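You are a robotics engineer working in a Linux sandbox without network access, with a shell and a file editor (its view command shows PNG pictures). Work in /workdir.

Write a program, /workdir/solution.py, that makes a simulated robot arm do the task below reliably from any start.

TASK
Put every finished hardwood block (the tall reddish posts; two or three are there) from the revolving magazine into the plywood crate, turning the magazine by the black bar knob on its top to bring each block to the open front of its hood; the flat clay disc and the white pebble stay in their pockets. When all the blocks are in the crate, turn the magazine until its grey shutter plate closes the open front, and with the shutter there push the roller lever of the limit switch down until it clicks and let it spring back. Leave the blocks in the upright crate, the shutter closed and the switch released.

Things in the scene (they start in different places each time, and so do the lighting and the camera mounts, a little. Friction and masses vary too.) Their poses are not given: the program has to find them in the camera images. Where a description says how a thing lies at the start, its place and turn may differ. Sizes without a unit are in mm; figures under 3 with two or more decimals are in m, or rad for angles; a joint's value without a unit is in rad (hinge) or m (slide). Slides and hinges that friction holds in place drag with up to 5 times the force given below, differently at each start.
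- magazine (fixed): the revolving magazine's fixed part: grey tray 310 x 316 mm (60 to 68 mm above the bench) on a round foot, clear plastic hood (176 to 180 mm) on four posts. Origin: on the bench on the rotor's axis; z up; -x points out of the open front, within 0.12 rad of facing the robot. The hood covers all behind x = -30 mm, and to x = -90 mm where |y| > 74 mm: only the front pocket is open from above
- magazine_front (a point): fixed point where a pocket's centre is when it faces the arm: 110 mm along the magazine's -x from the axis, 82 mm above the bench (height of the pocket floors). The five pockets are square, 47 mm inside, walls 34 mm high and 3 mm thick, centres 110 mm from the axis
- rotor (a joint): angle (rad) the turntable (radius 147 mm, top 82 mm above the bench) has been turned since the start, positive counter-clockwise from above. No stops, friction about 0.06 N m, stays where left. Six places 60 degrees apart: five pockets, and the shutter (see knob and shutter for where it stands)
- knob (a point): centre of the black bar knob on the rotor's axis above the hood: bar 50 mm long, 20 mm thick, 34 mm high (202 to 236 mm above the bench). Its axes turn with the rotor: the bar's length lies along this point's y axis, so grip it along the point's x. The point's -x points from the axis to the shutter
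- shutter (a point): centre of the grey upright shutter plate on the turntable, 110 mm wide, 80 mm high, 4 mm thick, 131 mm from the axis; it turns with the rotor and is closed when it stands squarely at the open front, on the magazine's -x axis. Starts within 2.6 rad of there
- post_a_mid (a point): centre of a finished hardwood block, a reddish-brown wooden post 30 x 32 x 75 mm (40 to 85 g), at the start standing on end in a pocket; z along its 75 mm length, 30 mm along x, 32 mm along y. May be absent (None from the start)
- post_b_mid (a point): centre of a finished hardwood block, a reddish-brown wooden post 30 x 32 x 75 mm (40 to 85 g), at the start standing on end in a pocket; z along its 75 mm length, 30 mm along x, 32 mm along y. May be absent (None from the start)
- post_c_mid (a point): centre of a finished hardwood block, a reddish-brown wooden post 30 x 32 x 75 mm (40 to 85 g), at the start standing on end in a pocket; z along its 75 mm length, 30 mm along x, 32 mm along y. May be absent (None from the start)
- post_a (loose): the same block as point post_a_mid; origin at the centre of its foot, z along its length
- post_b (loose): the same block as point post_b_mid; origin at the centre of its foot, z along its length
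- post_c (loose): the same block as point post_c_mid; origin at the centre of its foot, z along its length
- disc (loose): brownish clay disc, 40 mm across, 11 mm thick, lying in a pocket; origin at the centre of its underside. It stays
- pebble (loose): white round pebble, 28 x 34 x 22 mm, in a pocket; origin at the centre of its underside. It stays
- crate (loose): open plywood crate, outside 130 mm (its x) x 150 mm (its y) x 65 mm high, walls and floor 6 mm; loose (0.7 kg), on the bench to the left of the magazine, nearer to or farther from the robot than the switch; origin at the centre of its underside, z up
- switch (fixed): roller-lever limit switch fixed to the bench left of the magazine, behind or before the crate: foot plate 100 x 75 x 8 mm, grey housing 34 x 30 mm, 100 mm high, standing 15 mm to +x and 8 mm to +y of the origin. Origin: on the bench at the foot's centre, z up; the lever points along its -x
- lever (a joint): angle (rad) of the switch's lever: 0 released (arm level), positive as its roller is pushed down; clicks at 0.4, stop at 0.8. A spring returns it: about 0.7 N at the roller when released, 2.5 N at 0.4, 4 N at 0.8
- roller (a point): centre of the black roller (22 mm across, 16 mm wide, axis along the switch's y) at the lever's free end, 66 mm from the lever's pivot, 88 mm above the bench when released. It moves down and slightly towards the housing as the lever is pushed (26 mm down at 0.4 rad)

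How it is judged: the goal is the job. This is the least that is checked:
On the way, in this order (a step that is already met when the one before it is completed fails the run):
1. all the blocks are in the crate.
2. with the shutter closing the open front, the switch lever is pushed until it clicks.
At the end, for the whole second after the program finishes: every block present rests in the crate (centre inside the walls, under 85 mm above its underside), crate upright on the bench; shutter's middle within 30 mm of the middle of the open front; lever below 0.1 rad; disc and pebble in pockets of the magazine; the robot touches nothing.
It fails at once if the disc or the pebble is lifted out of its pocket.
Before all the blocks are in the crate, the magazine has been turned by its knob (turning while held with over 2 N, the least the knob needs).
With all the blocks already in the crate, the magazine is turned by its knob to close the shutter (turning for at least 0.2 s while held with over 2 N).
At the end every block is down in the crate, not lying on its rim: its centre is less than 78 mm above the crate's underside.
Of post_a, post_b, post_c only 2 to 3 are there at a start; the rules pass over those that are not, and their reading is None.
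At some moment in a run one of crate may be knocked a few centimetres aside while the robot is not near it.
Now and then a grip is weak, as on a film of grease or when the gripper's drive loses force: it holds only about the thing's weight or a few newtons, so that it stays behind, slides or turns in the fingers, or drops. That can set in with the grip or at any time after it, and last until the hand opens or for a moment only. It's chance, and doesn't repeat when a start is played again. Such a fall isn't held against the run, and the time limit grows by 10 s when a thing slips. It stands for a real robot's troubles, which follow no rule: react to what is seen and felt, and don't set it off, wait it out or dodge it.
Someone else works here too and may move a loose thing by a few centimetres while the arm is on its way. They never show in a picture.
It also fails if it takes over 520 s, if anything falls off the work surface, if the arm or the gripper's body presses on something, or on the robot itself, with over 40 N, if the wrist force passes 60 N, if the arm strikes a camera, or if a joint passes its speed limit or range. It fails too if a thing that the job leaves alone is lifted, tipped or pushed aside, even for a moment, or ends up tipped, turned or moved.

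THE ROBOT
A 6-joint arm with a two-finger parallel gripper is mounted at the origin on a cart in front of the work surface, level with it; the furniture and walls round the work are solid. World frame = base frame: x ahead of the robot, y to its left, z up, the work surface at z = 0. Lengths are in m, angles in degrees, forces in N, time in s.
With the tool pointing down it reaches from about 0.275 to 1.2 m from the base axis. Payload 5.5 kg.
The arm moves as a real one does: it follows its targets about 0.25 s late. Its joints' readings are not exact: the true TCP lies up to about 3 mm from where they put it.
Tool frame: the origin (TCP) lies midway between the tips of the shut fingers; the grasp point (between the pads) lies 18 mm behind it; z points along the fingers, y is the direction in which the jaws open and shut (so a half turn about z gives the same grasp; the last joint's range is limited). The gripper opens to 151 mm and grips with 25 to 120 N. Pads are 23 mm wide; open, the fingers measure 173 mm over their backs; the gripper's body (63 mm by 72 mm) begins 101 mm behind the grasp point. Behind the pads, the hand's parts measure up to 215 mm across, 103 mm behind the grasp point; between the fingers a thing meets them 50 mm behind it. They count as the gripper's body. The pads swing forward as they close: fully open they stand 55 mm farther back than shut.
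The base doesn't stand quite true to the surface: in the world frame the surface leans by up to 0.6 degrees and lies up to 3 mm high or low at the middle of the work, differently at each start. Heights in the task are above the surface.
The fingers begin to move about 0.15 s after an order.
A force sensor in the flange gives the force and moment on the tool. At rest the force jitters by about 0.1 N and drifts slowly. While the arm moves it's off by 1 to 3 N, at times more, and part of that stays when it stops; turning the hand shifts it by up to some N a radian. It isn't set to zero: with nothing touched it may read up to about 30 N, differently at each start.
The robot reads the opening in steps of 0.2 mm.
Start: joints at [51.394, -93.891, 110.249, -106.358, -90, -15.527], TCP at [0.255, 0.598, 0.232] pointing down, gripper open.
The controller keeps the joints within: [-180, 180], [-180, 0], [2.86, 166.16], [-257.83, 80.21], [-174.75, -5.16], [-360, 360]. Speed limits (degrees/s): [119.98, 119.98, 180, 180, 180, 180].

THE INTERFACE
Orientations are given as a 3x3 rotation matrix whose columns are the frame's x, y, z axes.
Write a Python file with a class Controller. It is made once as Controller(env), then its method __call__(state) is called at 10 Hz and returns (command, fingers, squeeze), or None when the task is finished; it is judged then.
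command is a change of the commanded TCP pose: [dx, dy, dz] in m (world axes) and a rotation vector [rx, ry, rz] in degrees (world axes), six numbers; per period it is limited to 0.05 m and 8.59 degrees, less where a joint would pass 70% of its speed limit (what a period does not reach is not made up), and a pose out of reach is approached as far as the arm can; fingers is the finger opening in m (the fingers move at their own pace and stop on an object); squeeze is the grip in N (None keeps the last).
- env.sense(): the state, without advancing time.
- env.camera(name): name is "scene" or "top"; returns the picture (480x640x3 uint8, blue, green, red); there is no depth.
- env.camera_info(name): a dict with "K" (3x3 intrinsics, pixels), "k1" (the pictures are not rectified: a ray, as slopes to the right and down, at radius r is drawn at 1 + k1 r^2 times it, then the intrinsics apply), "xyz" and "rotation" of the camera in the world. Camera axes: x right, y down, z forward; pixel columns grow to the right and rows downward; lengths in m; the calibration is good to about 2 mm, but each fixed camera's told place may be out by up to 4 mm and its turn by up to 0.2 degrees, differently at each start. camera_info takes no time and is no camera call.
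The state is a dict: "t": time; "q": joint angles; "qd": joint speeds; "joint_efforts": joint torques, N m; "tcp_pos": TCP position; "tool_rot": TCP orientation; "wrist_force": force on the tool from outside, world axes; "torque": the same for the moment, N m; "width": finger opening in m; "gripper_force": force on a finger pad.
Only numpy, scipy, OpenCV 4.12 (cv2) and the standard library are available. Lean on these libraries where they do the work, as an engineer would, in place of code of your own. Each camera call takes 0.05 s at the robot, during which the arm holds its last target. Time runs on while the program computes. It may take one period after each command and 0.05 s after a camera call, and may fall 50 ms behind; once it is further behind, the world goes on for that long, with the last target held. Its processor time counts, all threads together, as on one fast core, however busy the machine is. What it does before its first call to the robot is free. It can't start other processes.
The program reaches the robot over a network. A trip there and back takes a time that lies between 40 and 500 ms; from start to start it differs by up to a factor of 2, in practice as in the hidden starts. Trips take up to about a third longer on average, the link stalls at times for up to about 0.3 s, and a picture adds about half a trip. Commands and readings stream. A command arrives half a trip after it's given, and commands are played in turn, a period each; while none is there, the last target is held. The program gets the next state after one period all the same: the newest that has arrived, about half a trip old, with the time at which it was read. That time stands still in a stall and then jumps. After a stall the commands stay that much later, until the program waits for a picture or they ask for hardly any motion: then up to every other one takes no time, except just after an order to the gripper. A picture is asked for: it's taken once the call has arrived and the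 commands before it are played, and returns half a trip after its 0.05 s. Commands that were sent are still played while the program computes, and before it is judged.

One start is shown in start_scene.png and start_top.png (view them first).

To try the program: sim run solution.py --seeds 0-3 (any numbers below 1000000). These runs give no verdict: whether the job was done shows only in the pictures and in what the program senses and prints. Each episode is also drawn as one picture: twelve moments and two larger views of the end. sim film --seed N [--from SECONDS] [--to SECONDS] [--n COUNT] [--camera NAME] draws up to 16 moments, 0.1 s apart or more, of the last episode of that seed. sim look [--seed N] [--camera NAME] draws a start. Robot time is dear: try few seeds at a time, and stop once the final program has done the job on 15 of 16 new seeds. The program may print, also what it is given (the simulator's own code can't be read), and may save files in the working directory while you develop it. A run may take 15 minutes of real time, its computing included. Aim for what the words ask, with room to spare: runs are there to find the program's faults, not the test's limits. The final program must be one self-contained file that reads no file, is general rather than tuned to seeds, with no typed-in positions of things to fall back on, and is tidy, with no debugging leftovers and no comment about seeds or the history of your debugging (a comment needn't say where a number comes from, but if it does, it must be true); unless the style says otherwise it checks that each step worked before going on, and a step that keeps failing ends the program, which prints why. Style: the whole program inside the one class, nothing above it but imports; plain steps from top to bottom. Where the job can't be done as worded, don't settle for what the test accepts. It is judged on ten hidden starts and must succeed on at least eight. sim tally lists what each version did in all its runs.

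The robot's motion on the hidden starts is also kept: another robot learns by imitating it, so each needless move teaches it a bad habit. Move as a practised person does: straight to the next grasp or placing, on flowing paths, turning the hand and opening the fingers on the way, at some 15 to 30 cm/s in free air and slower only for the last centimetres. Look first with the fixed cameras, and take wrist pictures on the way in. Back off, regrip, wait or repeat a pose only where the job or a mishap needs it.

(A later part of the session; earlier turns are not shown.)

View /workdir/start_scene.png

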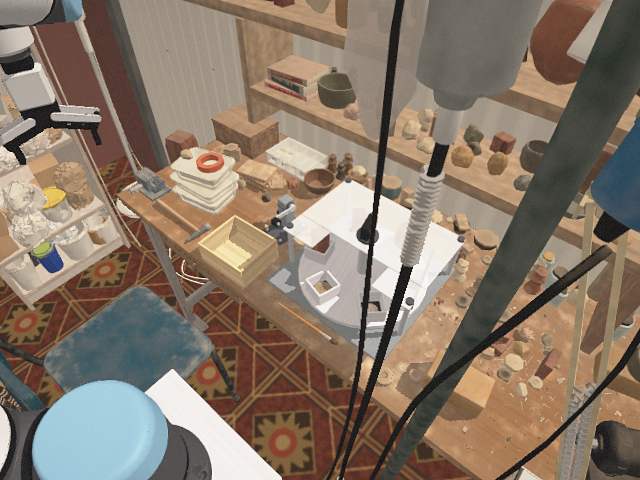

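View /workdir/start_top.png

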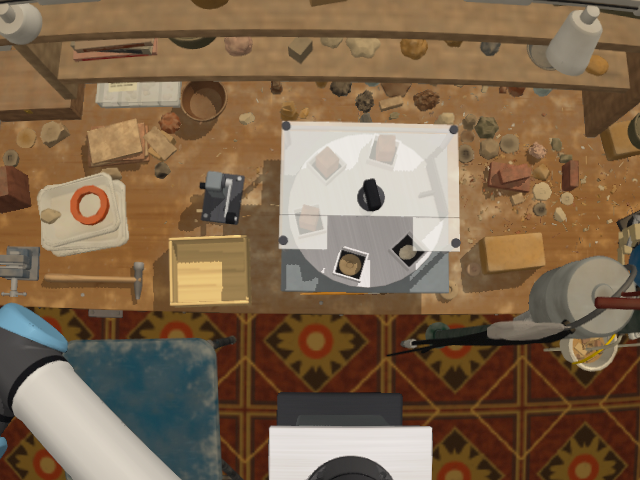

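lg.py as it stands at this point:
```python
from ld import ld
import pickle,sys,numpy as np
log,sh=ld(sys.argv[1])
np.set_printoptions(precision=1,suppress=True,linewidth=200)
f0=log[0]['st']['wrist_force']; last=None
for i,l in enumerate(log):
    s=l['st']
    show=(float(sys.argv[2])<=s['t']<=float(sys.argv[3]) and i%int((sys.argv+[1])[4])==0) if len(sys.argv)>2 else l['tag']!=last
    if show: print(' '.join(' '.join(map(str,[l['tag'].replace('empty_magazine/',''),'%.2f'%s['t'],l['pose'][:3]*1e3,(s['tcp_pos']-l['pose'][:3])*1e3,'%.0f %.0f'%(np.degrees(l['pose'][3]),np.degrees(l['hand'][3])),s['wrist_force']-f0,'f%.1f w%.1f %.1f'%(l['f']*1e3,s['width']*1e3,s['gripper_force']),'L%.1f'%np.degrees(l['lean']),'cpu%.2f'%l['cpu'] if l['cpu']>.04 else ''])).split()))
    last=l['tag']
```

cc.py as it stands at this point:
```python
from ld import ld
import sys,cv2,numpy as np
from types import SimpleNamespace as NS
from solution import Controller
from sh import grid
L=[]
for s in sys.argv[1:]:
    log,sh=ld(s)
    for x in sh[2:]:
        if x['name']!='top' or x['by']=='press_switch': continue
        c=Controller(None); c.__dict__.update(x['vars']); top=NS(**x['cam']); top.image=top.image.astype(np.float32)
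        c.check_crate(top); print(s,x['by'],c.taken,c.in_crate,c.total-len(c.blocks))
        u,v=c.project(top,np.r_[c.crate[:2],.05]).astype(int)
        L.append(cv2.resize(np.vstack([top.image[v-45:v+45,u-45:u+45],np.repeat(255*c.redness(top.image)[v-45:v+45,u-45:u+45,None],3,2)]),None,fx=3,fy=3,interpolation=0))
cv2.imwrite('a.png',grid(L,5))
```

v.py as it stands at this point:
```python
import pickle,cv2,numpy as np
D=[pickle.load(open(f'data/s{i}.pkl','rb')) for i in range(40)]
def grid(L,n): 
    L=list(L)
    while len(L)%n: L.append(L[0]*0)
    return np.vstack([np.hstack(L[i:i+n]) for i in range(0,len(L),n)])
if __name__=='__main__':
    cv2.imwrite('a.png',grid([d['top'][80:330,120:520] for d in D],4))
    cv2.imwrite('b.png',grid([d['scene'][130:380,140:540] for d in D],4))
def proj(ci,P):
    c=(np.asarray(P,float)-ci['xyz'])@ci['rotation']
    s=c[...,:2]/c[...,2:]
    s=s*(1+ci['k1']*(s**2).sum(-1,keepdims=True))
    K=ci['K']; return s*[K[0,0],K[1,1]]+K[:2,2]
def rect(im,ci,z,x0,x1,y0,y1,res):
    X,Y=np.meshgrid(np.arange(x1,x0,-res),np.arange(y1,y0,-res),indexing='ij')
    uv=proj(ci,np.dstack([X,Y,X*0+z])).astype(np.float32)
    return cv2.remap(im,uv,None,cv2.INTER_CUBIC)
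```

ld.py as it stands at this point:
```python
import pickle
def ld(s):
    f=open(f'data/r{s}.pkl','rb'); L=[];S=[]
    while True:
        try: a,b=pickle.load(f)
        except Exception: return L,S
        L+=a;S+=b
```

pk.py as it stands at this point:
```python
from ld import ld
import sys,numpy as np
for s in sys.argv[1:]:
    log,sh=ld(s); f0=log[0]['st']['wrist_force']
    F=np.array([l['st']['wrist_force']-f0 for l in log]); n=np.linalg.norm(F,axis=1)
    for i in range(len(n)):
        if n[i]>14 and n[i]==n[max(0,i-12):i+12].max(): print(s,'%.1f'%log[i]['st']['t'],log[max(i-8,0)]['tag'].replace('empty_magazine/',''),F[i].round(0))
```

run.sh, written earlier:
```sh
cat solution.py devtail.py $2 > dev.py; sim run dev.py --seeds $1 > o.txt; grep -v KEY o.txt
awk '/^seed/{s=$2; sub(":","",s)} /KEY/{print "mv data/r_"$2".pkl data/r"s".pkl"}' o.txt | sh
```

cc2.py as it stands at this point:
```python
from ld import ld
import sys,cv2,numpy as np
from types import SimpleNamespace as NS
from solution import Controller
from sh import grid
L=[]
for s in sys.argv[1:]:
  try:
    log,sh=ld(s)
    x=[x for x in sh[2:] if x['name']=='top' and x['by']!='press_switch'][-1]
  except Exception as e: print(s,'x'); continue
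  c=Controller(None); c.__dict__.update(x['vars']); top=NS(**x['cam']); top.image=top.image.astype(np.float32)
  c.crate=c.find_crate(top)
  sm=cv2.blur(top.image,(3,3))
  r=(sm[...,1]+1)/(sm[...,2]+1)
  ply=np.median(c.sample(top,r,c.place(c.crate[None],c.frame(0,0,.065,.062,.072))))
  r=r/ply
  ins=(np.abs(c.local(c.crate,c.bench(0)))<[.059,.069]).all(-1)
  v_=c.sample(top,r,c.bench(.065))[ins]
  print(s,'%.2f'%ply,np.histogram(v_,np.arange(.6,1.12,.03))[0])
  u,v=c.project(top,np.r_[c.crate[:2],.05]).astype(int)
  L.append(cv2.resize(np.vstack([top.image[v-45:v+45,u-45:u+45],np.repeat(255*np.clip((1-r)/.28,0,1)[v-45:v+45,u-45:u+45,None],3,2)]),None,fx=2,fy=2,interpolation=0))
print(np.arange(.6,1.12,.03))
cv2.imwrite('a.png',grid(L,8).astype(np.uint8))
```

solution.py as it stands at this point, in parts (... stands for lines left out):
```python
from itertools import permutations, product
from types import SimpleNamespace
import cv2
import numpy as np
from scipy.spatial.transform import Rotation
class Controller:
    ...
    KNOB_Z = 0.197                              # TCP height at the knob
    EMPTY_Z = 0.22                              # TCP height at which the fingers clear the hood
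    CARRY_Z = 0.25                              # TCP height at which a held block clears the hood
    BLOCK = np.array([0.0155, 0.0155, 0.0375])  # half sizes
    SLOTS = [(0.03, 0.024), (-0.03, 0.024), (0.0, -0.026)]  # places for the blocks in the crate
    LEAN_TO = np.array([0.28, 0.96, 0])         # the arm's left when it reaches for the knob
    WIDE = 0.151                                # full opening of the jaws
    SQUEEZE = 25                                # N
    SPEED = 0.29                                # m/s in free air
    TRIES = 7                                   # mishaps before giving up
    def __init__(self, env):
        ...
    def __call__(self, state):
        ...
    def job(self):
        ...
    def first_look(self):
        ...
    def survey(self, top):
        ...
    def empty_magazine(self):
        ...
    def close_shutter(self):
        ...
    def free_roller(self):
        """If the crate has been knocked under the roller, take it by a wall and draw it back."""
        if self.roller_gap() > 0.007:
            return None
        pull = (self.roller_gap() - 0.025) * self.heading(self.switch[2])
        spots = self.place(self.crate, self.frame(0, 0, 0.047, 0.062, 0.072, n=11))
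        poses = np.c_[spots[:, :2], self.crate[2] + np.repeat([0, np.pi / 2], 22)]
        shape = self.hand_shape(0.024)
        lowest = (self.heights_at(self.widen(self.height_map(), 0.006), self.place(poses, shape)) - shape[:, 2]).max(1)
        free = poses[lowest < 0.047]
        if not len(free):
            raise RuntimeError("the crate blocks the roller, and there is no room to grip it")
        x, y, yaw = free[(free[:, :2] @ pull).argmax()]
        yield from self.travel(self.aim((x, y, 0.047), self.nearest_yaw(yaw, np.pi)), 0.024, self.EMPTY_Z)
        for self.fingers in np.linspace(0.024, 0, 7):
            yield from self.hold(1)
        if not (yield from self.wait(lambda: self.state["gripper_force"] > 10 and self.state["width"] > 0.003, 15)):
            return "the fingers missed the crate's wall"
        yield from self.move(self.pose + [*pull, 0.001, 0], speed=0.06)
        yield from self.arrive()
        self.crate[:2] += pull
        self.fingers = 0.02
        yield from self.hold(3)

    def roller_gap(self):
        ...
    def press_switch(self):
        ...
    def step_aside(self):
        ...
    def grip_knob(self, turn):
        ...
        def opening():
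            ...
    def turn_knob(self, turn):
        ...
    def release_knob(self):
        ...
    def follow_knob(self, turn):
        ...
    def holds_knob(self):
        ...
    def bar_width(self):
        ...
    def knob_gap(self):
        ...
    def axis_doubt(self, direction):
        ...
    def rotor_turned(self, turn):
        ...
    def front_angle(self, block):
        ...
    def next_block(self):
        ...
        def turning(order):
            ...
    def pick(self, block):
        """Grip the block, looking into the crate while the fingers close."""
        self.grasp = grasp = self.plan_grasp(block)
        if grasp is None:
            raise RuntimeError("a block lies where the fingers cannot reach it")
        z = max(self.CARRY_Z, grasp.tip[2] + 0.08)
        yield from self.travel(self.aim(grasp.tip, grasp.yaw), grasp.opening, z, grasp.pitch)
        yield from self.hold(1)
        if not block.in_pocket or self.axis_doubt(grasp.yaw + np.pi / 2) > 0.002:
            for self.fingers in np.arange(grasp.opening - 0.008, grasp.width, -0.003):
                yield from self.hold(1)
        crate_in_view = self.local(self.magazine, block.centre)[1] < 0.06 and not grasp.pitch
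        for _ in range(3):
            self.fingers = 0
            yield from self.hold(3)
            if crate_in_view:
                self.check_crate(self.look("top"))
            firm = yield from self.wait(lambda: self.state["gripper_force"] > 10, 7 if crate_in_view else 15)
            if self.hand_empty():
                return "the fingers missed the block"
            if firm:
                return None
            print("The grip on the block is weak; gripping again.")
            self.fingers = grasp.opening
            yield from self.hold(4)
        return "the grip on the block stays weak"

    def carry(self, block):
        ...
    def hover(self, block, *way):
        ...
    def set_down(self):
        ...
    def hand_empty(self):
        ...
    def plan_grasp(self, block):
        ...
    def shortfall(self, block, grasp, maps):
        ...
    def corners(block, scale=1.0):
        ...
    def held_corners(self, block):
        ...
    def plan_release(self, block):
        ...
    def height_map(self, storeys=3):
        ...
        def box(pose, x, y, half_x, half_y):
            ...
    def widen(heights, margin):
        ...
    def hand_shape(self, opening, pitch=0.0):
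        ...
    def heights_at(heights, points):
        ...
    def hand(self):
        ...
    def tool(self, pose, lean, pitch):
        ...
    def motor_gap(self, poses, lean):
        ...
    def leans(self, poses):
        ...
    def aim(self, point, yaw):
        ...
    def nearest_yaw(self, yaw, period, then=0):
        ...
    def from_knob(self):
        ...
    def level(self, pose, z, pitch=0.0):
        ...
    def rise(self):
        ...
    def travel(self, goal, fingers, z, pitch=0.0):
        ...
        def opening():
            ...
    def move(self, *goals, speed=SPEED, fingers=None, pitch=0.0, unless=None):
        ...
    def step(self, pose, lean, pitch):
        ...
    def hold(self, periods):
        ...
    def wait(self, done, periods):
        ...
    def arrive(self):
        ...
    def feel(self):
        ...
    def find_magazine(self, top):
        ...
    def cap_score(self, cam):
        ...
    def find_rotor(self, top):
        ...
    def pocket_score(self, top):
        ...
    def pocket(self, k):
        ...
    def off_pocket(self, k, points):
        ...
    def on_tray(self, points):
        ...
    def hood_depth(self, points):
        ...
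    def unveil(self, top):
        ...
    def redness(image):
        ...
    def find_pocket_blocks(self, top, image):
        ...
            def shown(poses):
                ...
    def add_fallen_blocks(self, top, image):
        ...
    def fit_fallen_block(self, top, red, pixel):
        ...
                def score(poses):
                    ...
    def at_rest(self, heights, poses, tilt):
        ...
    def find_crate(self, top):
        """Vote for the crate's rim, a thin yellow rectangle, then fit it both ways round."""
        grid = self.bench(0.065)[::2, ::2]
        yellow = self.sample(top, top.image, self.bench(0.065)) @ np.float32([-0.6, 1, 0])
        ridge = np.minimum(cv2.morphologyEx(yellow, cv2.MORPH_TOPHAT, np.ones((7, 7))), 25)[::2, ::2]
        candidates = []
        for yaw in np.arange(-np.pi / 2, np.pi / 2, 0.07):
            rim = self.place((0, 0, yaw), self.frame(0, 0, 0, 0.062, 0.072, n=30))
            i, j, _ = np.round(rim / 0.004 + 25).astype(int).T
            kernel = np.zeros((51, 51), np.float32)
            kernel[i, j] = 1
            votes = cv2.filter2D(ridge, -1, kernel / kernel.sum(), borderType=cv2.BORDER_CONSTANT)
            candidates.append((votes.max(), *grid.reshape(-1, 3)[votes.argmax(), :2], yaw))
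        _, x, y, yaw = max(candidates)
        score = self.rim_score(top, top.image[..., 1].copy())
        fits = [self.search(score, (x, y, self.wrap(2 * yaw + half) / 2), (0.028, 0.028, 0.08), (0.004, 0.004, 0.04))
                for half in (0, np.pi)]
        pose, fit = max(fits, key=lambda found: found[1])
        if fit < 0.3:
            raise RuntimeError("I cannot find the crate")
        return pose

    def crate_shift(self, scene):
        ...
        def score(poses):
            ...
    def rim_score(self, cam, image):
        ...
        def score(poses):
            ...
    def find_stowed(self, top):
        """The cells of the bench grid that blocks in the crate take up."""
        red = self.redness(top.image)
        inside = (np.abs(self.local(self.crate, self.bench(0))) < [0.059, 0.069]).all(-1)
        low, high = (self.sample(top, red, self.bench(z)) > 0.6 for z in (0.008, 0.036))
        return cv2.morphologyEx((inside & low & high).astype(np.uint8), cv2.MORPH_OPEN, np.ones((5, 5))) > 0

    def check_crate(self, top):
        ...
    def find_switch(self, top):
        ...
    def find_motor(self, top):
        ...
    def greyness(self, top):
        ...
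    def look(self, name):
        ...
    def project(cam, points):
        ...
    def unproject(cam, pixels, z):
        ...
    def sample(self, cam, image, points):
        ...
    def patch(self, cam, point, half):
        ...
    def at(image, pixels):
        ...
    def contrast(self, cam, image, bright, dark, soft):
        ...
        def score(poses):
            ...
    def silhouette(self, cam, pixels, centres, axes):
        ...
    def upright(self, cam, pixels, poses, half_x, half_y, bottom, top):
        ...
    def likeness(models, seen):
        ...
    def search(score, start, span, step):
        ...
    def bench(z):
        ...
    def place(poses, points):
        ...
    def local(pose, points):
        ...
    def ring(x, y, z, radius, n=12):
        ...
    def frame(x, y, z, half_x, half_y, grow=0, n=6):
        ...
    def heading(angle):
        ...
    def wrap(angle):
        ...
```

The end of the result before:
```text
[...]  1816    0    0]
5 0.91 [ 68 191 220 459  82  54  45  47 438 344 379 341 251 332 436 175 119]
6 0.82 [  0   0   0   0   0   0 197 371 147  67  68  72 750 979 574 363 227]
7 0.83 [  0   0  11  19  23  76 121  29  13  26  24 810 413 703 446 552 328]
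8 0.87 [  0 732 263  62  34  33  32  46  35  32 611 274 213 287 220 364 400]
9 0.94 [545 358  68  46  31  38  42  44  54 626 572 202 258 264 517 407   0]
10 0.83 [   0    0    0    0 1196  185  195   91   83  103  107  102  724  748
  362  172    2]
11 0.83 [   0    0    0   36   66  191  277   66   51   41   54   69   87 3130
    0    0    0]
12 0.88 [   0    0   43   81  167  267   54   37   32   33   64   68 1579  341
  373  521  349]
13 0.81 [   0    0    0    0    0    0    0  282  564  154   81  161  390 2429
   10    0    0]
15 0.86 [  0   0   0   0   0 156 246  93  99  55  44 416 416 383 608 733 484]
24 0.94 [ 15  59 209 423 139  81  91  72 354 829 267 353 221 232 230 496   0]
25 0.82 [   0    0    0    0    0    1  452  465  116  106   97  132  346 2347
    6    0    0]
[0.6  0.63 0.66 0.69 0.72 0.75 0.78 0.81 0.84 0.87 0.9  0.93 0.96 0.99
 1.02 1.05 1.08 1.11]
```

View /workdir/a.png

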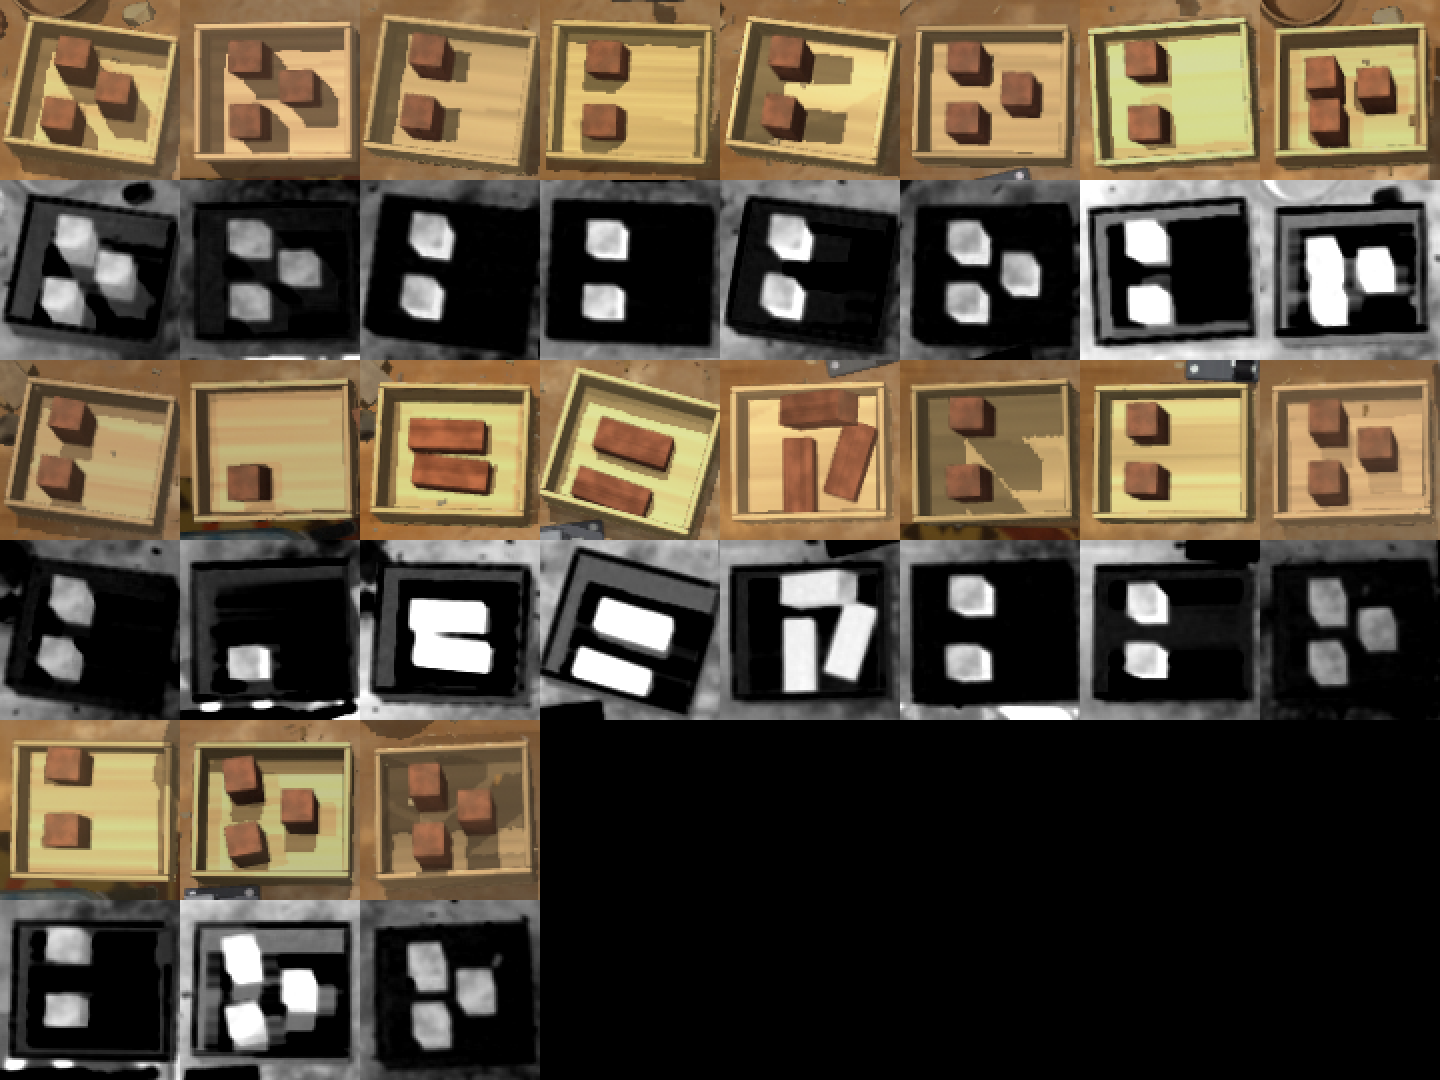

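```bash
cd /workdir && sed -i 's/  r=r\/ply/  r=r/; s/np.arange(.6,1.12,.03)/np.arange(.56,.9,.02)/g; s/np.clip((1-r)\/.28,0,1)/(r<.74)/' cc2.py; python3 cc2.py 100 102 0 1 2 3 4 5 6 7 8 9 10 11 12 13 15 24 25 | tr -d '\n' | sed 's/]/]\n/g'; cat t4.py | head -30
```

View /workdir/a.png

```text
100 0.85 [   0    0    0   21  267  306  151  251  163   95  100  381 1200  258  232  204]
102 0.81 [   0    0    0    0   61  361  374  106   63  119  102 1231 1130  436   88    0]
0 0.83 [   0    0   98  108  192  182   94   41   44   48   49   55  107 2869  182    0]
1 0.84 [   0   22   65  180  189   93   27   37   21   42   32   43   60 1085 1859  313]
2 0.85 [   0   44  150  127  200  172   39   41   46   40   41   57   93 1673  470  207]
3 0.82 [   0    0  176  121  305  320  108   56   46   76   82  121 1093 1567    0    0]
4 0.98 [  0  50  28  97 207 165  21  12  26  26  38  31  17  56 441 194]
5 0.91 [154  96 148 322 253  35  40  33  42  29 112 493 233 289 263 203]
6 0.82 [   0    0    0    0  175  283  220   55   58   58   58   90 1246  584  426  282]
7 0.83 [ 21  15  13  41  87  83  22   9  22  16  83 786 327 535 488 280]
8 0.87 [810  72  47  25  30  25  22  36  31  24  24 339 443 190 178 213]
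9 0.94 [ 20 783  96  47  35  39  18  30  22  32  36  28  40  43 992 181]
10 0.83 [   0    3 1172  137  176  129   58   74   70   94   89  112  666  571  434  207]
11 0.83 [   0   36   59   88  228  186   39   42   34   33   53   53   55 3084   78    0]
12 0.88 [   0   22   88   41  174  201   70   34   23   24   29   33   50   55 1155  617]
13 0.81 [   0    0    0    0    2  284  457  231   68   97  124  285 2408  115    0    0]
15 0.86 [  0   0   0   0  64 166 184  58  98  44  48  30 309 393 237 314]
24 0.94 [  5  30  42 119 289 261  87  50  72  62  51  78 605 486 181 212]
25 0.82 [   0    0    0   19  427  432  122   85   75   83  116  160 2312  234    3    0]
[0.56 0.58 0.6  0.62 0.64 0.66 0.68 0.7  0.72 0.74 0.76 0.78 0.8  0.82 0.84 0.86 0.88]
from v import *
from solution import *
import time
class Env:
    def __init__(s,d): s.d=d
    def camera(s,n): return s.d[n]
    def camera_info(s,n): return s.d[n+'_i']
class C(Controller):
    def search(s,*a):
        r=Controller.search(*a); s.f.append(r[1]); return r
np.set_printoptions(precision=2,suppress=True,linewidth=200)
av=np.average; L=[]
for i,d in enumerate(D):
    s=C(Env(d)); s.f=[]; t=time.process_time(); A=[]
    np.average=lambda *a,**k:(A.append(av(*a,**k)),A[-1])[1]
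    s.first_look(); print(i,s.total,np.array(s.f),np.array(A),'%.2f'%(time.process_time()-t))
    top=s.look('top'); un=np.clip(np.nan_to_num(s.unveil(top))*1.4,0,255).astype(np.uint8)
    for b in s.blocks:
        u,v=s.project(top,b.centre+[0,0,.01]).astype(int); im=cv2.resize(un[v-20:v+20,u-20:u+20],None,fx=3,fy=3,interpolation=cv2.INTER_CUBIC)
        for q in s.project(top,b.centre+np.array([[x,y,1] for x in(-1,1) for y in(-1,1)])@b.axes): cv2.circle(im,tuple(np.round((q-[u-20,v-20])*3+1).astype(int)),2,(0,255,0),-1)
        L.append(im)
cv2.imwrite('a.png',grid(L,13))
```

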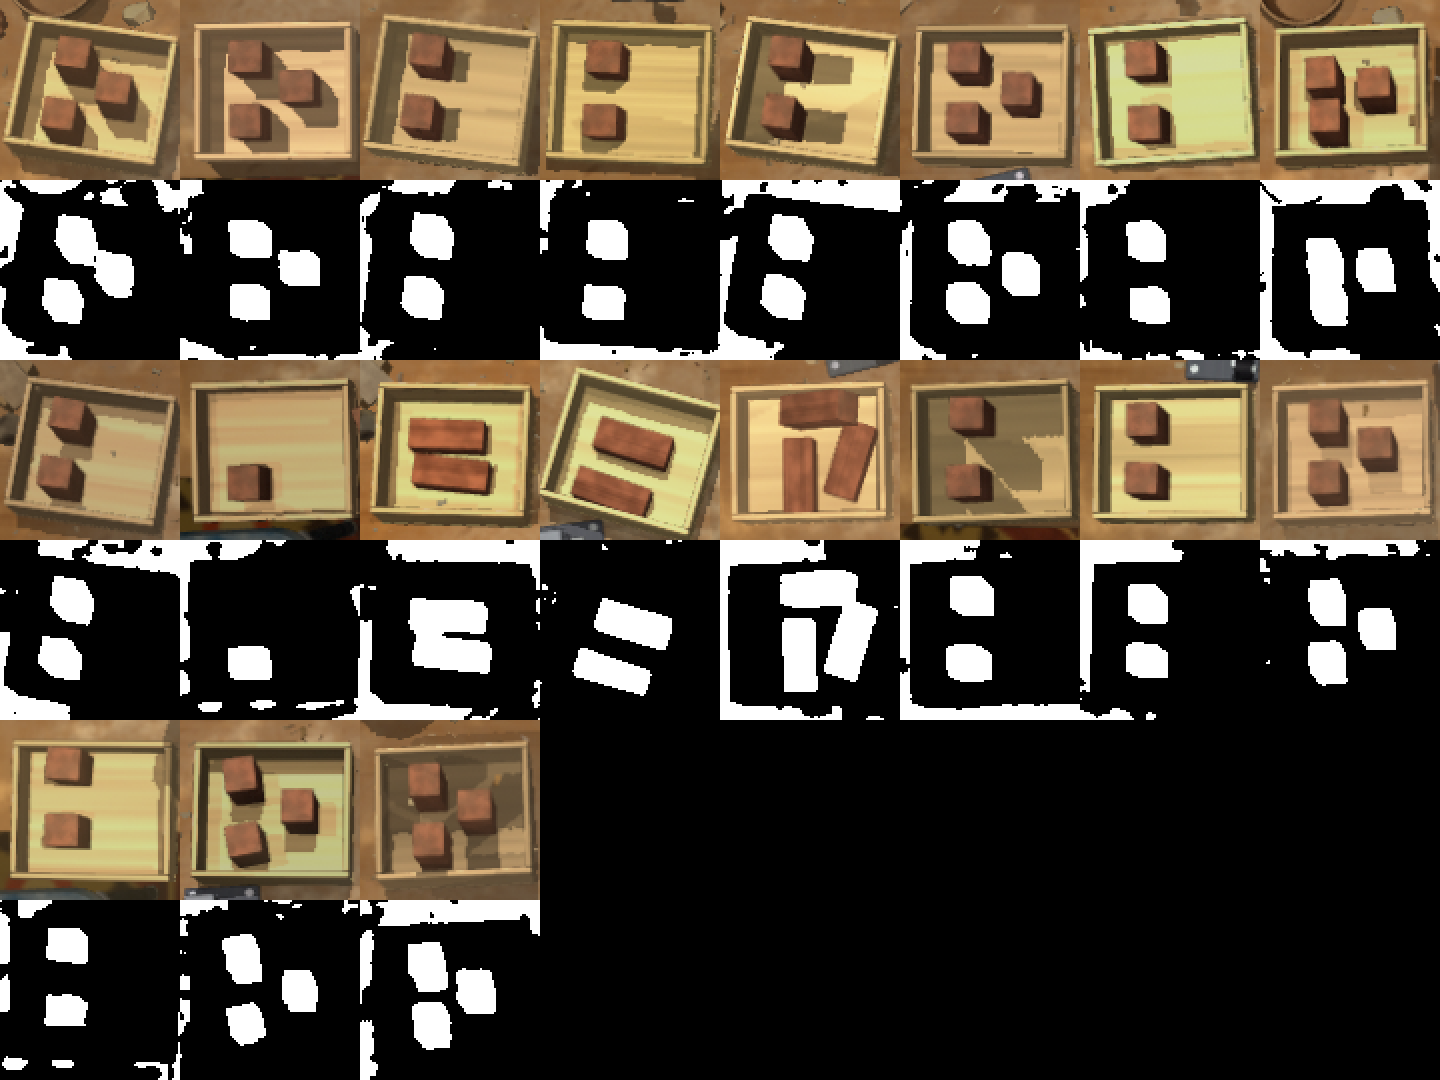

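```bash
cd /workdir && python3 lg.py 102 44.6 46.8; python3 - <<'E'
s=open('solution.py').read()
def rep(a,b):
    global s
    assert s.count(a)==1,a
    s=s.replace(a,b)
rep('''        """The cells of the bench grid that blocks in the crate take up."""
        red = self.redness(top.image)
''','''        """The cells of the bench grid that blocks take up in the crate, whose plywood has more green to its red."""
        _, green, red = cv2.split(cv2.blur(top.image, (3, 3)) + 1)
''')
rep("self.sample(top, red, self.bench(z)) > 0.6 for z","self.sample(top, green / red, self.bench(z)) < 0.74 for z")
rep('''        yield from self.hold(1)
        if not block.in_pocket or self.axis_doubt(grasp.yaw + np.pi / 2) > 0.002:
            for self.fingers in np.arange(grasp.opening - 0.008, grasp.width, -0.003):
                yield from self.hold(1)
''','''        # The fingers close in as the arm settles, or they would drive the block into its floor.
        for self.fingers in np.linspace(grasp.opening - 0.003, grasp.width + 0.002, 6):
            yield from self.hold(1)
''')
open('solution.py','w').write(s)
E
python3 cc.py 100 102 2 12 13 15 24 25 11 8 9 10 2>&1 | tr '\n' ';'
cat > cc3.py <<'E'
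from v import *
from solution import *
from types import SimpleNamespace as NS
for i,d in enumerate(D):
    c=Controller(None); top=NS(image=d['top'].astype(np.float32),**d['top_i']); c.crate=c.find_crate(top)
    _,g,r=cv2.split(cv2.blur(top.image,(3,3))+1)
    ins=(np.abs(c.local(c.crate,c.bench(0)))<[.059,.069]).all(-1)
    print('%.3f/%d'%(np.percentile(c.sample(top,g/r,c.bench(.036))[ins],2),c.find_stowed(top).sum()),end=' ')
E
python3 cc3.py
```

```text
pick/hold 44.63 [445.7 -34.6 123. ] [40.7 -3.1 71.3] 154 152 [ 1. -0.9 0.5] f55.0 w142.8 0.0 L0.0
pick/hold 44.71 [445.7 -34.6 123. ] [28.9 -2.5 66.8] 154 152 [ 0.5 -1.1 0.8] f0.0 w133.1 0.0 L0.0
pick/hold 44.85 [445.7 -34.6 123. ] [12.8 -1.5 51.8] 154 154 [-0.6 -0.8 1.1] f0.0 w109.7 0.0 L0.0
pick/hold 44.93 [445.7 -34.6 123. ] [ 7.4 -1. 41.2] 154 154 [-0.7 -1.5 0.5] f0.0 w93.1 0.0 L0.0
pick/wait/hold 45.03 [445.7 -34.6 123. ] [ 3.8 -0.7 29. ] 154 154 [-0.9 -1.3 -0.2] f0.0 w75.1 0.0 L0.0 cpu0.09
carry/hover/move 45.90 [445.7 -34.6 126.3] [ 1.1 -0.6 -1.8] 154 154 [-4.1 -0.2 20.3] f0.0 w29.1 27.3 L0.0 cpu0.05
carry/hover/move 46.08 [445.7 -34.6 136.2] [ 1.1 -0.7 -11.7] 154 154 [-4.7 0.2 21.6] f0.0 w29.1 27.4 L0.0
carry/hover/move 46.17 [445.7 -34.6 152.6] [ 1.1 -0.7 -28.1] 154 154 [-4.8 0.3 21.7] f0.0 w29.1 27.4 L0.0
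carry/hover/move 46.28 [445.7 -34.6 175.7] [ 1.1 -0.7 -51.2] 154 154 [-4.9 0.2 21.7] f0.0 w29.1 27.4 L0.0
carry/hover/move 46.38 [445.7 -34.6 203.5] [ 1.1 -0.7 -79. ] 154 154 [-4.8 0.4 22.1] f0.0 w29.1 27.4 L0.0
carry/hover/move 46.42 [445.9 -30.6 230.8] [ 1. -4.7 -106.3] 153 154 [-4. 0. 21.] f0.0 w29.1 27.4 L0.0
carry/hover/move 46.57 [446.6 -6.7 244.7] [ 0.1 -28.5 -120. ] 147 154 [ 0.5 -1.9 8.9] f0.0 w29.1 25.8 L0.0
carry/hover/move 46.67 [447.5 21. 249.1] [ -1.5 -55.7 -124.1] 140 154 [-0.3 -1.1 -1.3] f0.0 w29.1 25.0 L0.0
carry/hover/move 46.77 [448.3 49.1 250. ] [ -2.8 -83.6 -121.5] 133 154 [ 0.5 -0.9 -1.2] f0.0 w29.1 25.0 L0.0
100 pick 0 0 0;100 pick 1152 1 1;100 pick 2544 1 2;100 close_shutter 3812 2 3;100 job 3816 3 3;102 pick 0 0 0;102 pick 1260 1 1;102 pick 2368 2 2;102 close_shutter 3480 3 3;2 pick 0 0 0;2 pick 1436 1 1;2 close_shutter 2772 2 2;12 pick 0 0 0;12 pick 1188 1 1;12 close_shutter 2240 2 2;13 pick 0 0 0;13 pick 1284 1 1;13 pick 2520 2 2;13 close_shutter 3656 3 3;15 pick 0 0 0;15 pick 908 1 1;15 close_shutter 1876 2 2;24 pick 0 0 0;24 carry 0 0 0;24 pick 1316 1 1;24 pick 2424 2 2;24 carry 2244 2 2;24 close_shutter 3352 3 3;Traceback (most recent call last):;  File "/workdir/cc.py", line 12, in <module>;    c.check_crate(top); print(s,x['by'],c.taken,c.in_crate,c.total-len(c.blocks));    ~~~~~~~~~~~~~^^^^^;  File "/workdir/solution.py", line 840, in check_crate;    self.in_crate = np.clip(self.in_crate + (taken > self.taken + 500), (taken + 2200) // 2700, taken // 700);                            ^^^^^^^^^^^^^;AttributeError: 'Controller' object has no attribute 'in_crate'. Did you mean: 'find_crate'?;0.826/0 0.834/0 0.827/0 0.815/0 0.844/0 0.786/0 0.806/0 0.785/0 0.796/0 0.844/0 0.805/0 0.831/0 0.853/0 0.800/0 0.818/0 0.827/0 0.846/0 0.787/0 0.775/0 0.838/0 0.834/0 0.866/0 0.823/0 0.817/0 0.814/0 0.809/0 0.803/0 0.824/0 0.832/0 0.786/0 0.831/0 0.803/0 0.841/0 0.873/0 0.782/0 0.807/0 0.715/120 0.808/0 0.852/0 0.812/0
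```

```bash
cd /workdir && cat > cc4.py <<'E'
from v import *
from solution import *
from types import SimpleNamespace as NS
L=[]
for i in (36,18,34):
    d=D[i]
    c=Controller(None); top=NS(image=d['top'].astype(np.float32),**d['top_i']); c.crate=c.find_crate(top)
    _,g,r=cv2.split(cv2.blur(top.image,(3,3))+1)
    u,v=c.project(top,np.r_[c.crate[:2],.05]).astype(int); w=np.s_[v-50:v+50,u-50:u+50]
    L.append(cv2.resize(np.vstack([top.image[w],np.dstack([255*(g/r<.74)[w],255*c.redness(cv2.blur(top.image,(3,3)))[w],0*g[w]])]),None,fx=4,fy=4,interpolation=0))
cv2.imwrite('a.png',np.hstack(L).astype(np.uint8))
E
python3 cc4.py
```

View /workdir/a.png

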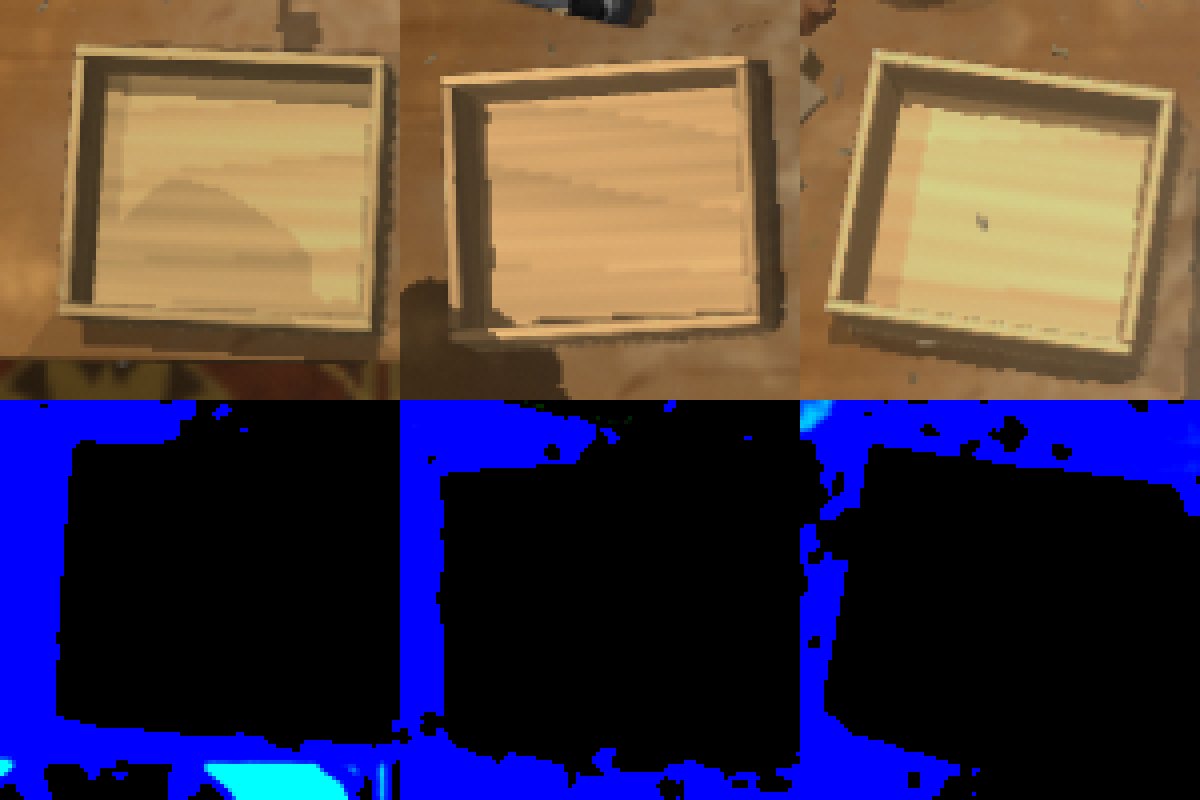

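```bash
cd /workdir && cat > cc5.py <<'E'
from v import *
from solution import *
from types import SimpleNamespace as NS
from ld import ld
class C(Controller):
    def search(s,*a):
        r=Controller.search(*a); s.f.append(r[1]); return r
L=[]
for i,d in enumerate(D):
    c=C(None); c.f=[]; top=NS(image=d['top'].astype(np.float32),**d['top_i']); c.crate=c.find_crate(top)
    print(i,np.round(c.f,2),round(c.crate[2],2),end='; ')
    u,v=c.project(top,np.r_[c.crate[:2],.05]).astype(int); w=np.s_[v-50:v+50,u-50:u+50]
    im=cv2.resize(d['top'][w],None,fx=2,fy=2)
    for q in c.project(top,c.place(c.crate,c.frame(0,0,.065,.062,.072))): cv2.circle(im,tuple(np.round((q-[u-50,v-50])*2+.5).astype(int)),1,(255,0,0),-1)
    L.append(im)
cv2.imwrite('a.png',grid(L,8))
print()
for s in '100 102 0 1 2 3 4 5 6 7 8 9 10 11 12 13 15 24 25'.split():
    log,sh=ld(s); print(s,end=': ')
    for x in sh:
        if x['name']=='top' and x['by']!='press_switch':
            c=C(None); c.f=[]; top=NS(**x['cam']); top.image=top.image.astype(np.float32); p=c.find_crate(top); print('%.2f/%.2f(%.1f)'%(max(c.f),min(c.f),p[2]),end=' ')
    print()
E
python3 cc5.py
```

View /workdir/a.png

```text
0 [0.49 0.4 ] -0.12; 1 [0.65 0.55] -0.05; 2 [0.64 0.46] -0.17; 3 [0.48 0.39] -0.03; 4 [0.62 0.43] 0.04; 5 [0.65 0.42] -0.0; 6 [0.38 0.45] 0.0; 7 [0.45 0.43] 0.04; 8 [0.59 0.42] -0.01; 9 [0.54 0.42] -0.25; 10 [0.74 0.39] -0.0; 11 [0.62 0.39] 0.06; 12 [0.46 0.42] 0.05; 13 [0.4 0.5] 0.01; 14 [0.8  0.41] -0.1; 15 [0.59 0.38] 0.0; 16 [0.5  0.41] 0.01; 17 [0.52 0.46] 0.02; 18 [0.58 0.4 ] 0.06; 19 [0.46 0.41] 0.02; 20 [0.5  0.31] -0.08; 21 [0.72 0.43] 0.05; 22 [0.73 0.45] -0.12; 23 [0.62 0.45] -0.04; 24 [0.5  0.41] 0.0; 25 [0.66 0.38] 0.07; 26 [0.67 0.41] -0.07; 27 [0.65 0.53] -0.09; 28 [0.72 0.41] 0.17; 29 [0.61 0.41] 0.01; 30 [0.46 0.4 ] 0.05; 31 [0.67 0.5 ] 0.09; 32 [0.5  0.41] 0.06; 33 [0.66 0.41] 0.0; 34 [0.64 0.42] -0.18; 35 [0.62 0.4 ] -0.07; 36 [0.47 0.51] 1.54; 37 [0.56 0.42] 0.01; 38 [0.48 0.41]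 -0.02; 39 [0.51 0.4 ] 0.03; 
100: 0.56/0.43(-0.2) 0.56/0.43(-0.2) 0.55/0.42(-0.1) 0.63/0.42(-0.1) 0.65/0.42(-0.2) 0.65/0.42(-0.2) 
102: 0.51/0.40(-0.0) 0.49/0.41(-0.0) 0.49/0.41(-0.0) 0.56/0.41(-0.0) 0.59/0.42(-0.0) 
0: 0.49/0.40(-0.1) 0.49/0.40(-0.1) 0.49/0.40(-0.1) 0.50/0.40(-0.1) 
1: 0.65/0.56(-0.0) 0.65/0.55(-0.1) 0.65/0.56(-0.1) 0.72/0.56(-0.0) 
2: 0.64/0.46(-0.2) 0.64/0.46(-0.2) 0.63/0.46(-0.2) 0.64/0.46(-0.2) 
3: 0.48/0.39(-0.0) 0.48/0.41(0.0) 0.48/0.41(0.0) 0.50/0.45(-0.0) 0.50/0.46(-0.0) 
4: 0.62/0.43(0.0) 0.62/0.43(0.0) 0.62/0.43(0.0) 0.63/0.43(0.0) 
5: 0.65/0.42(-0.0) 0.65/0.42(-0.0) 0.65/0.45(0.0) 0.65/0.44(0.0) 0.65/0.45(0.0) 0.72/0.45(0.0) 0.72/0.45(0.0) 
6: 0.45/0.38(0.0) 0.45/0.38(-0.1) 0.45/0.38(-0.1) 0.50/0.38(-0.1) 
7: 0.45/0.43(0.1) 0.45/0.43(0.0) 0.54/0.42(0.0) 0.56/0.42(0.0) 0.54/0.42(0.0) 0.56/0.42(0.0) 0.56/0.42(0.0) 0.55/0.42(0.0) 0.57/0.42(0.0) 0.55/0.42(0.0) 0.57/0.42(0.0) 0.55/0.41(0.0) 0.57/0.42(0.0) 0.55/0.41(0.0) 0.56/0.42(0.0) 0.55/0.42(0.0) 
8: 0.59/0.42(-0.0) 0.59/0.42(-0.0) 0.59/0.44(-0.0) 0.47/0.35(-0.0) 0.58/0.42(-0.1) 0.58/0.43(-0.1) 0.58/0.43(-0.1) 0.59/0.43(-0.1) 
9: 0.54/0.42(-0.3) 0.54/0.42(-0.3) 0.55/0.42(-0.3) 0.52/0.42(-0.2) 0.52/0.42(-0.2) 0.54/0.43(-0.3) 0.54/0.44(-0.3) 0.52/0.42(-0.3) 0.66/0.43(-0.3) 0.66/0.43(-0.3) 0.66/0.43(-0.3) 
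10: 0.74/0.39(-0.0) 0.75/0.39(-0.0) 0.74/0.39(-0.0) 0.75/0.40(-0.0) 0.76/0.37(-0.0) 0.75/0.37(-0.0) 0.75/0.37(-0.0) 0.68/0.43(0.0) 0.68/0.43(0.0) 0.68/0.44(0.0) 0.70/0.44(0.0) 
11: 0.62/0.39(0.1) 0.62/0.39(0.1) 0.62/0.39(0.1) 0.62/0.39(0.1) 0.68/0.40(0.1) 
12: 0.46/0.42(0.0) 0.47/0.41(0.0) 0.47/0.41(0.0) 0.47/0.41(0.0) 
13: 0.50/0.40(0.0) 0.50/0.40(0.0) 0.50/0.40(0.0) 0.54/0.40(0.0) 0.55/0.41(0.0) 
15: 0.59/0.38(0.0) 0.59/0.38(0.0) 0.59/0.38(0.0) 0.65/0.39(-0.0) 
24: 0.50/0.41(0.0) 0.50/0.41(0.0) 0.49/0.39(0.0) 0.49/0.39(0.0) 0.56/0.39(0.0) 0.54/0.39(0.0) 0.55/0.40(0.0) 
25: 0.66/0.38(0.1) 0.69/0.40(0.1) 0.71/0.40(0.1) 0.69/0.40(0.1) 0.73/0.40(0.1)
```

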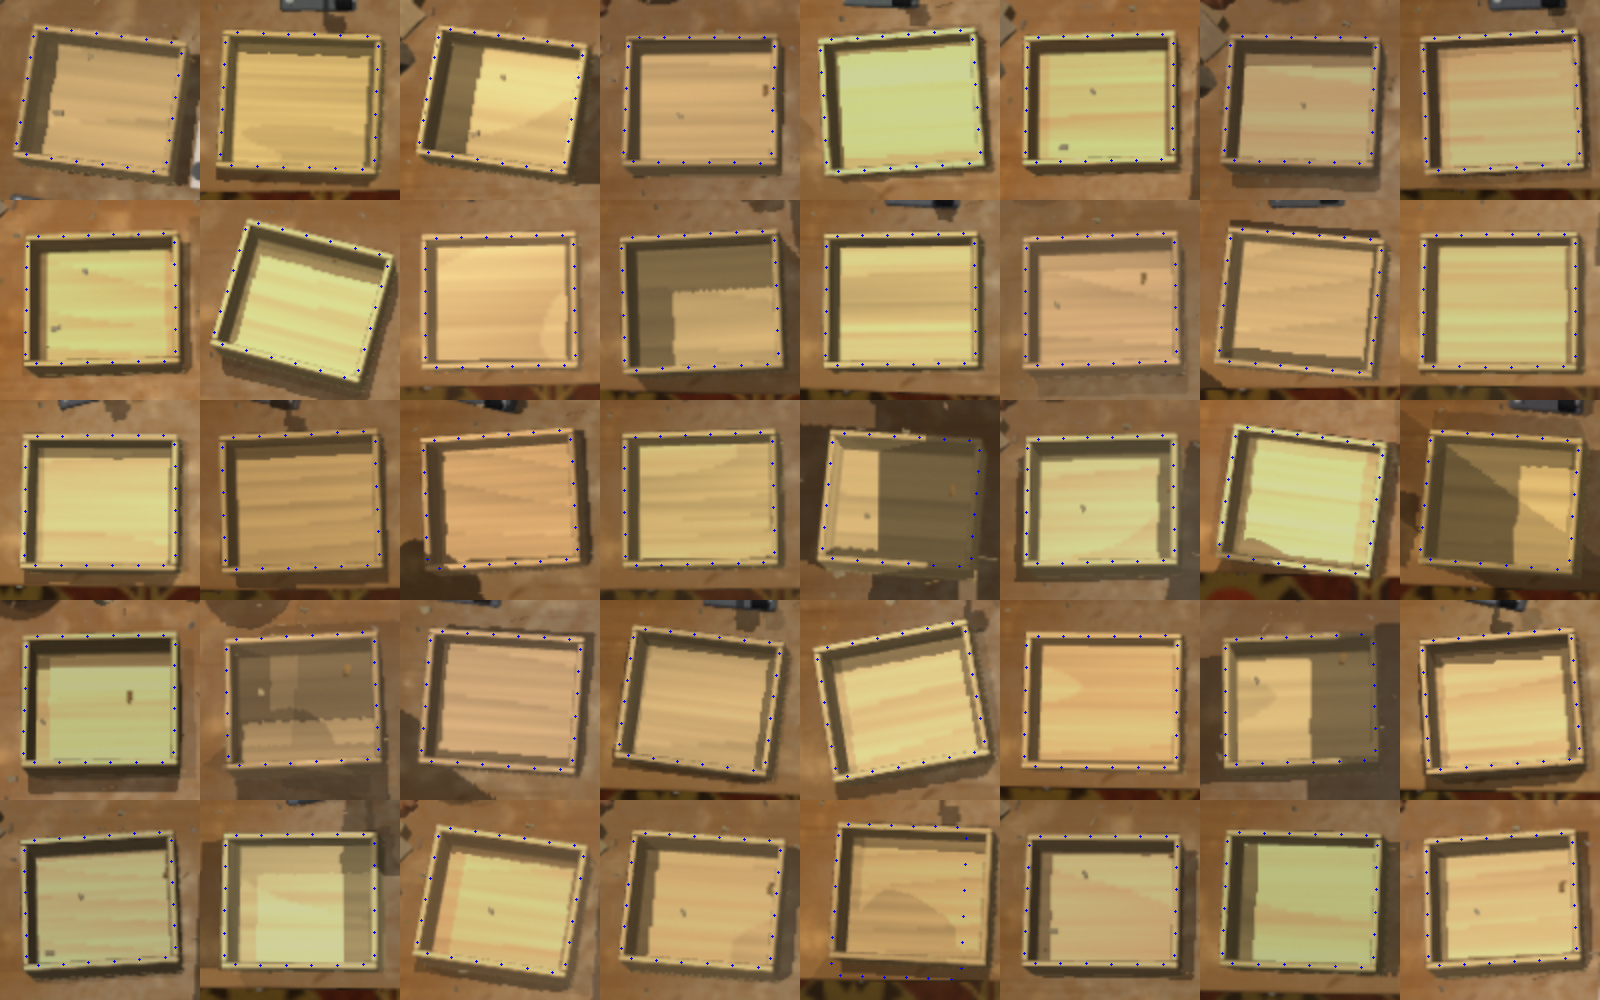

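```bash
cd /workdir && cat > cc6.py <<'E'
from v import *
from solution import *
from types import SimpleNamespace as NS
from ld import ld
tops=[NS(image=d['top'].astype(np.float32),**d['top_i']) for d in D]
for s in '100 102 0 1 2 3 4 5 6 7 8 9 10 11 12 13 15 24 25'.split():
    log,sh=ld(s)
    for x in sh[2:]:
        if x['name']=='top' and x['by']!='press_switch':
            top=NS(**x['cam']); top.image=top.image.astype(np.float32); tops.append(top)
class C(Controller):
    def search(s,*a):
        r=Controller.search(*a); s.f.append(r); return r
    def rim_score(s,cam,image):
        rim=Controller.rim_score(s,cam,image)
        on,off=(s.frame(0,0,.065,.062,.072,g,12) for g in (0,.006))
        e1=s.contrast(cam,image,on,off,15)
        gr=(cam.image[...,1]+1)/(cam.image[...,2]+1)
        ply=np.clip((gr-.74)/.04,0,1)
        e2=lambda p:s.sample(cam,ply,s.place(p,on)).mean(-1)
        return lambda p:rim(p)+s.w[0]*e1(p)+s.w[1]*e2(p)
ref=None
for w in [(0,0),(1,0),(2,0),(0,1),(1,.5),(1,1)]:
    m=[];P=[];F=[]
    for top in tops:
        c=C(None); c.f=[]; c.w=w; c.find_crate(top)
        a,b=sorted(c.f,key=lambda r:abs(r[0][2])); m.append(a[1]-b[1]); P.append(a[0]); F.append(a[1])
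    P=np.array(P); ref=P if ref is None else ref
    print(w,np.sort(m)[:8].round(2),np.argsort(m)[:4],np.median(m).round(2),np.min(F).round(2),np.abs(P-ref).max(0).round(4))
E
python3 cc6.py
```

```text
(0, 0) [-0.05  0.01  0.01  0.04  0.04  0.05  0.05  0.06] [36  7 74 12] 0.15 0.45 [0. 0. 0.]
(1, 0) [0.14 0.14 0.21 0.22 0.24 0.24 0.25 0.26] [99 98 36 91] 0.57 1.11 [0.0015 0.001  0.02  ]
(2, 0) [0.18 0.18 0.28 0.33 0.35 0.36 0.37 0.37] [99 98 91 36] 0.85 1.71 [0.0015 0.001  0.02  ]
(0, 1) [0.08 0.1  0.1  0.13 0.13 0.13 0.14 0.14] [ 30 123 124 132] 0.3 1.45 [0.001 0.001 0.02 ]
(1, 0.5) [0.16 0.16 0.22 0.36 0.37 0.37 0.38 0.38] [98 99 91 36] 0.62 1.61 [0.0015 0.001  0.02  ]
(1, 1) [0.18 0.18 0.22 0.41 0.41 0.42 0.47 0.48] [98 99 91 61] 0.66 2.11 [0.0015 0.001  0.02  ]
```

```bash
cd /workdir && python3 - <<'E'
s=open('solution.py').read()
def rep(a,b):
    global s
    assert s.count(a)==1,a
    s=s.replace(a,b)
rep('''        score = self.rim_score(top, top.image[..., 1].copy())
        fits = [self.search(score, (x, y, self.wrap(2 * yaw + half) / 2), (0.028, 0.028, 0.08), (0.004, 0.004, 0.04))
                for half in (0, np.pi)]
        pose, fit = max(fits, key=lambda found: found[1])
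        if fit < 0.3:
''','''        green = top.image[..., 1].copy()
        rim = self.rim_score(top, green)
        edge = self.contrast(top, green, *(self.frame(0, 0, 0.065, 0.062, 0.072, grow, 12) for grow in (0, 0.006)), 15)
        fits = [self.search(lambda p: (rim(p) + edge(p)) / 2, (x, y, self.wrap(2 * yaw + half) / 2),
                            (0.028, 0.028, 0.08), (0.004, 0.004, 0.04)) for half in (0, np.pi)]
        pose, fit = max(fits, key=lambda found: found[1])
        if fit < 0.35:
''')
rep("then fit it both ways round.","then fit rim and outline both ways round.")
open('solution.py','w').write(s)
E
awk 'length>120' solution.py; python3 cc3.py; echo; python3 t4.py | awk '{print $1,$2,$NF}' | tr '\n' ';'; sh run.sh 100,36; python3 pk.py 100 36
```

```text
0.826/0 0.834/0 0.827/0 0.815/0 0.844/0 0.786/0 0.807/0 0.785/0 0.796/0 0.844/0 0.805/0 0.831/0 0.853/0 0.800/0 0.818/0 0.822/0 0.846/0 0.787/0 0.775/0 0.839/0 0.834/0 0.866/0 0.823/0 0.817/0 0.814/0 0.809/0 0.803/0 0.824/0 0.832/0 0.786/0 0.831/0 0.803/0 0.841/0 0.873/0 0.782/0 0.807/0 0.797/0 0.808/0 0.852/0 0.812/0 
0 2 0.35;1 2 0.22;2 2 0.22;3 3 0.21;4 2 0.21;5 3 0.21;6 2 0.21;7 3 0.21;8 2 0.21;9 2 0.21;10 3 0.21;11 2 0.21;12 2 0.21;13 3 0.22;14 2 0.23;15 2 0.22;16 2 0.22;17 2 0.23;18 2 0.22;19 2 0.22;20 3 0.22;21 2 0.22;22 3 0.22;23 2 0.23;24 3 0.21;25 3 0.21;26 2 0.21;27 3 0.20;28 3 0.20;29 2 0.21;30 2 0.22;31 3 0.21;32 3 0.21;33 3 0.21;34 2 0.21;35 2 0.21;36 3 0.20;37 2 0.21;38 3 0.20;39 2 0.21;seed 100: ran (64.31 s, 0.72 s of it while the program computed)
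  peaks (forces smoothed over 0.04 s; joint_speed as a share of its limit): {'wrist_N': 28.07, 'joint_speed': 0.43}; upsets: ['crate knocked at 20.6 s']
  printed:
    Done: blocks in the crate, shutter closed, switch pressed and released.
    felt-seen [1.6 2.5] felt-top [3.3 4.3] maxlean 0.0 n 3
seed 36: ran (83.98 s, 0.95 s of it while the program computed)
  peaks (forces smoothed over 0.04 s; joint_speed as a share of its limit): {'wrist_N': 28.43, 'joint_speed': 0.58}; upsets: ['crate knocked at 62.8 s']
  printed:
    Looking again: the crate stands under the roller
    Done: blocks in the crate, shutter closed, switch pressed and released.
    felt-seen [ 2.2 -1.1] felt-top [5.  0.6] maxlean 0.0 n 3
seed 36 drawn, picture: /workdir/pics/film_75_36.png
seed 100 drawn, picture: /workdir/pics/film_75_100.png
2 run
100 18.6 grip_knob/follow_knob [-17.  15.  20.]
100 38.4 turn_knob/follow_knob [-11.   7.   7.]
100 51.9 close_shutter/grip_knob/follow_knob [-12.   7.  13.]
36 8.5 grip_knob/follow_knob [ 26.   1. -11.]
36 11.8 turn_knob/follow_knob [-17.   6.  18.]
36 73.1 free_roller/wait/hold [-10.  -1.  17.]
```

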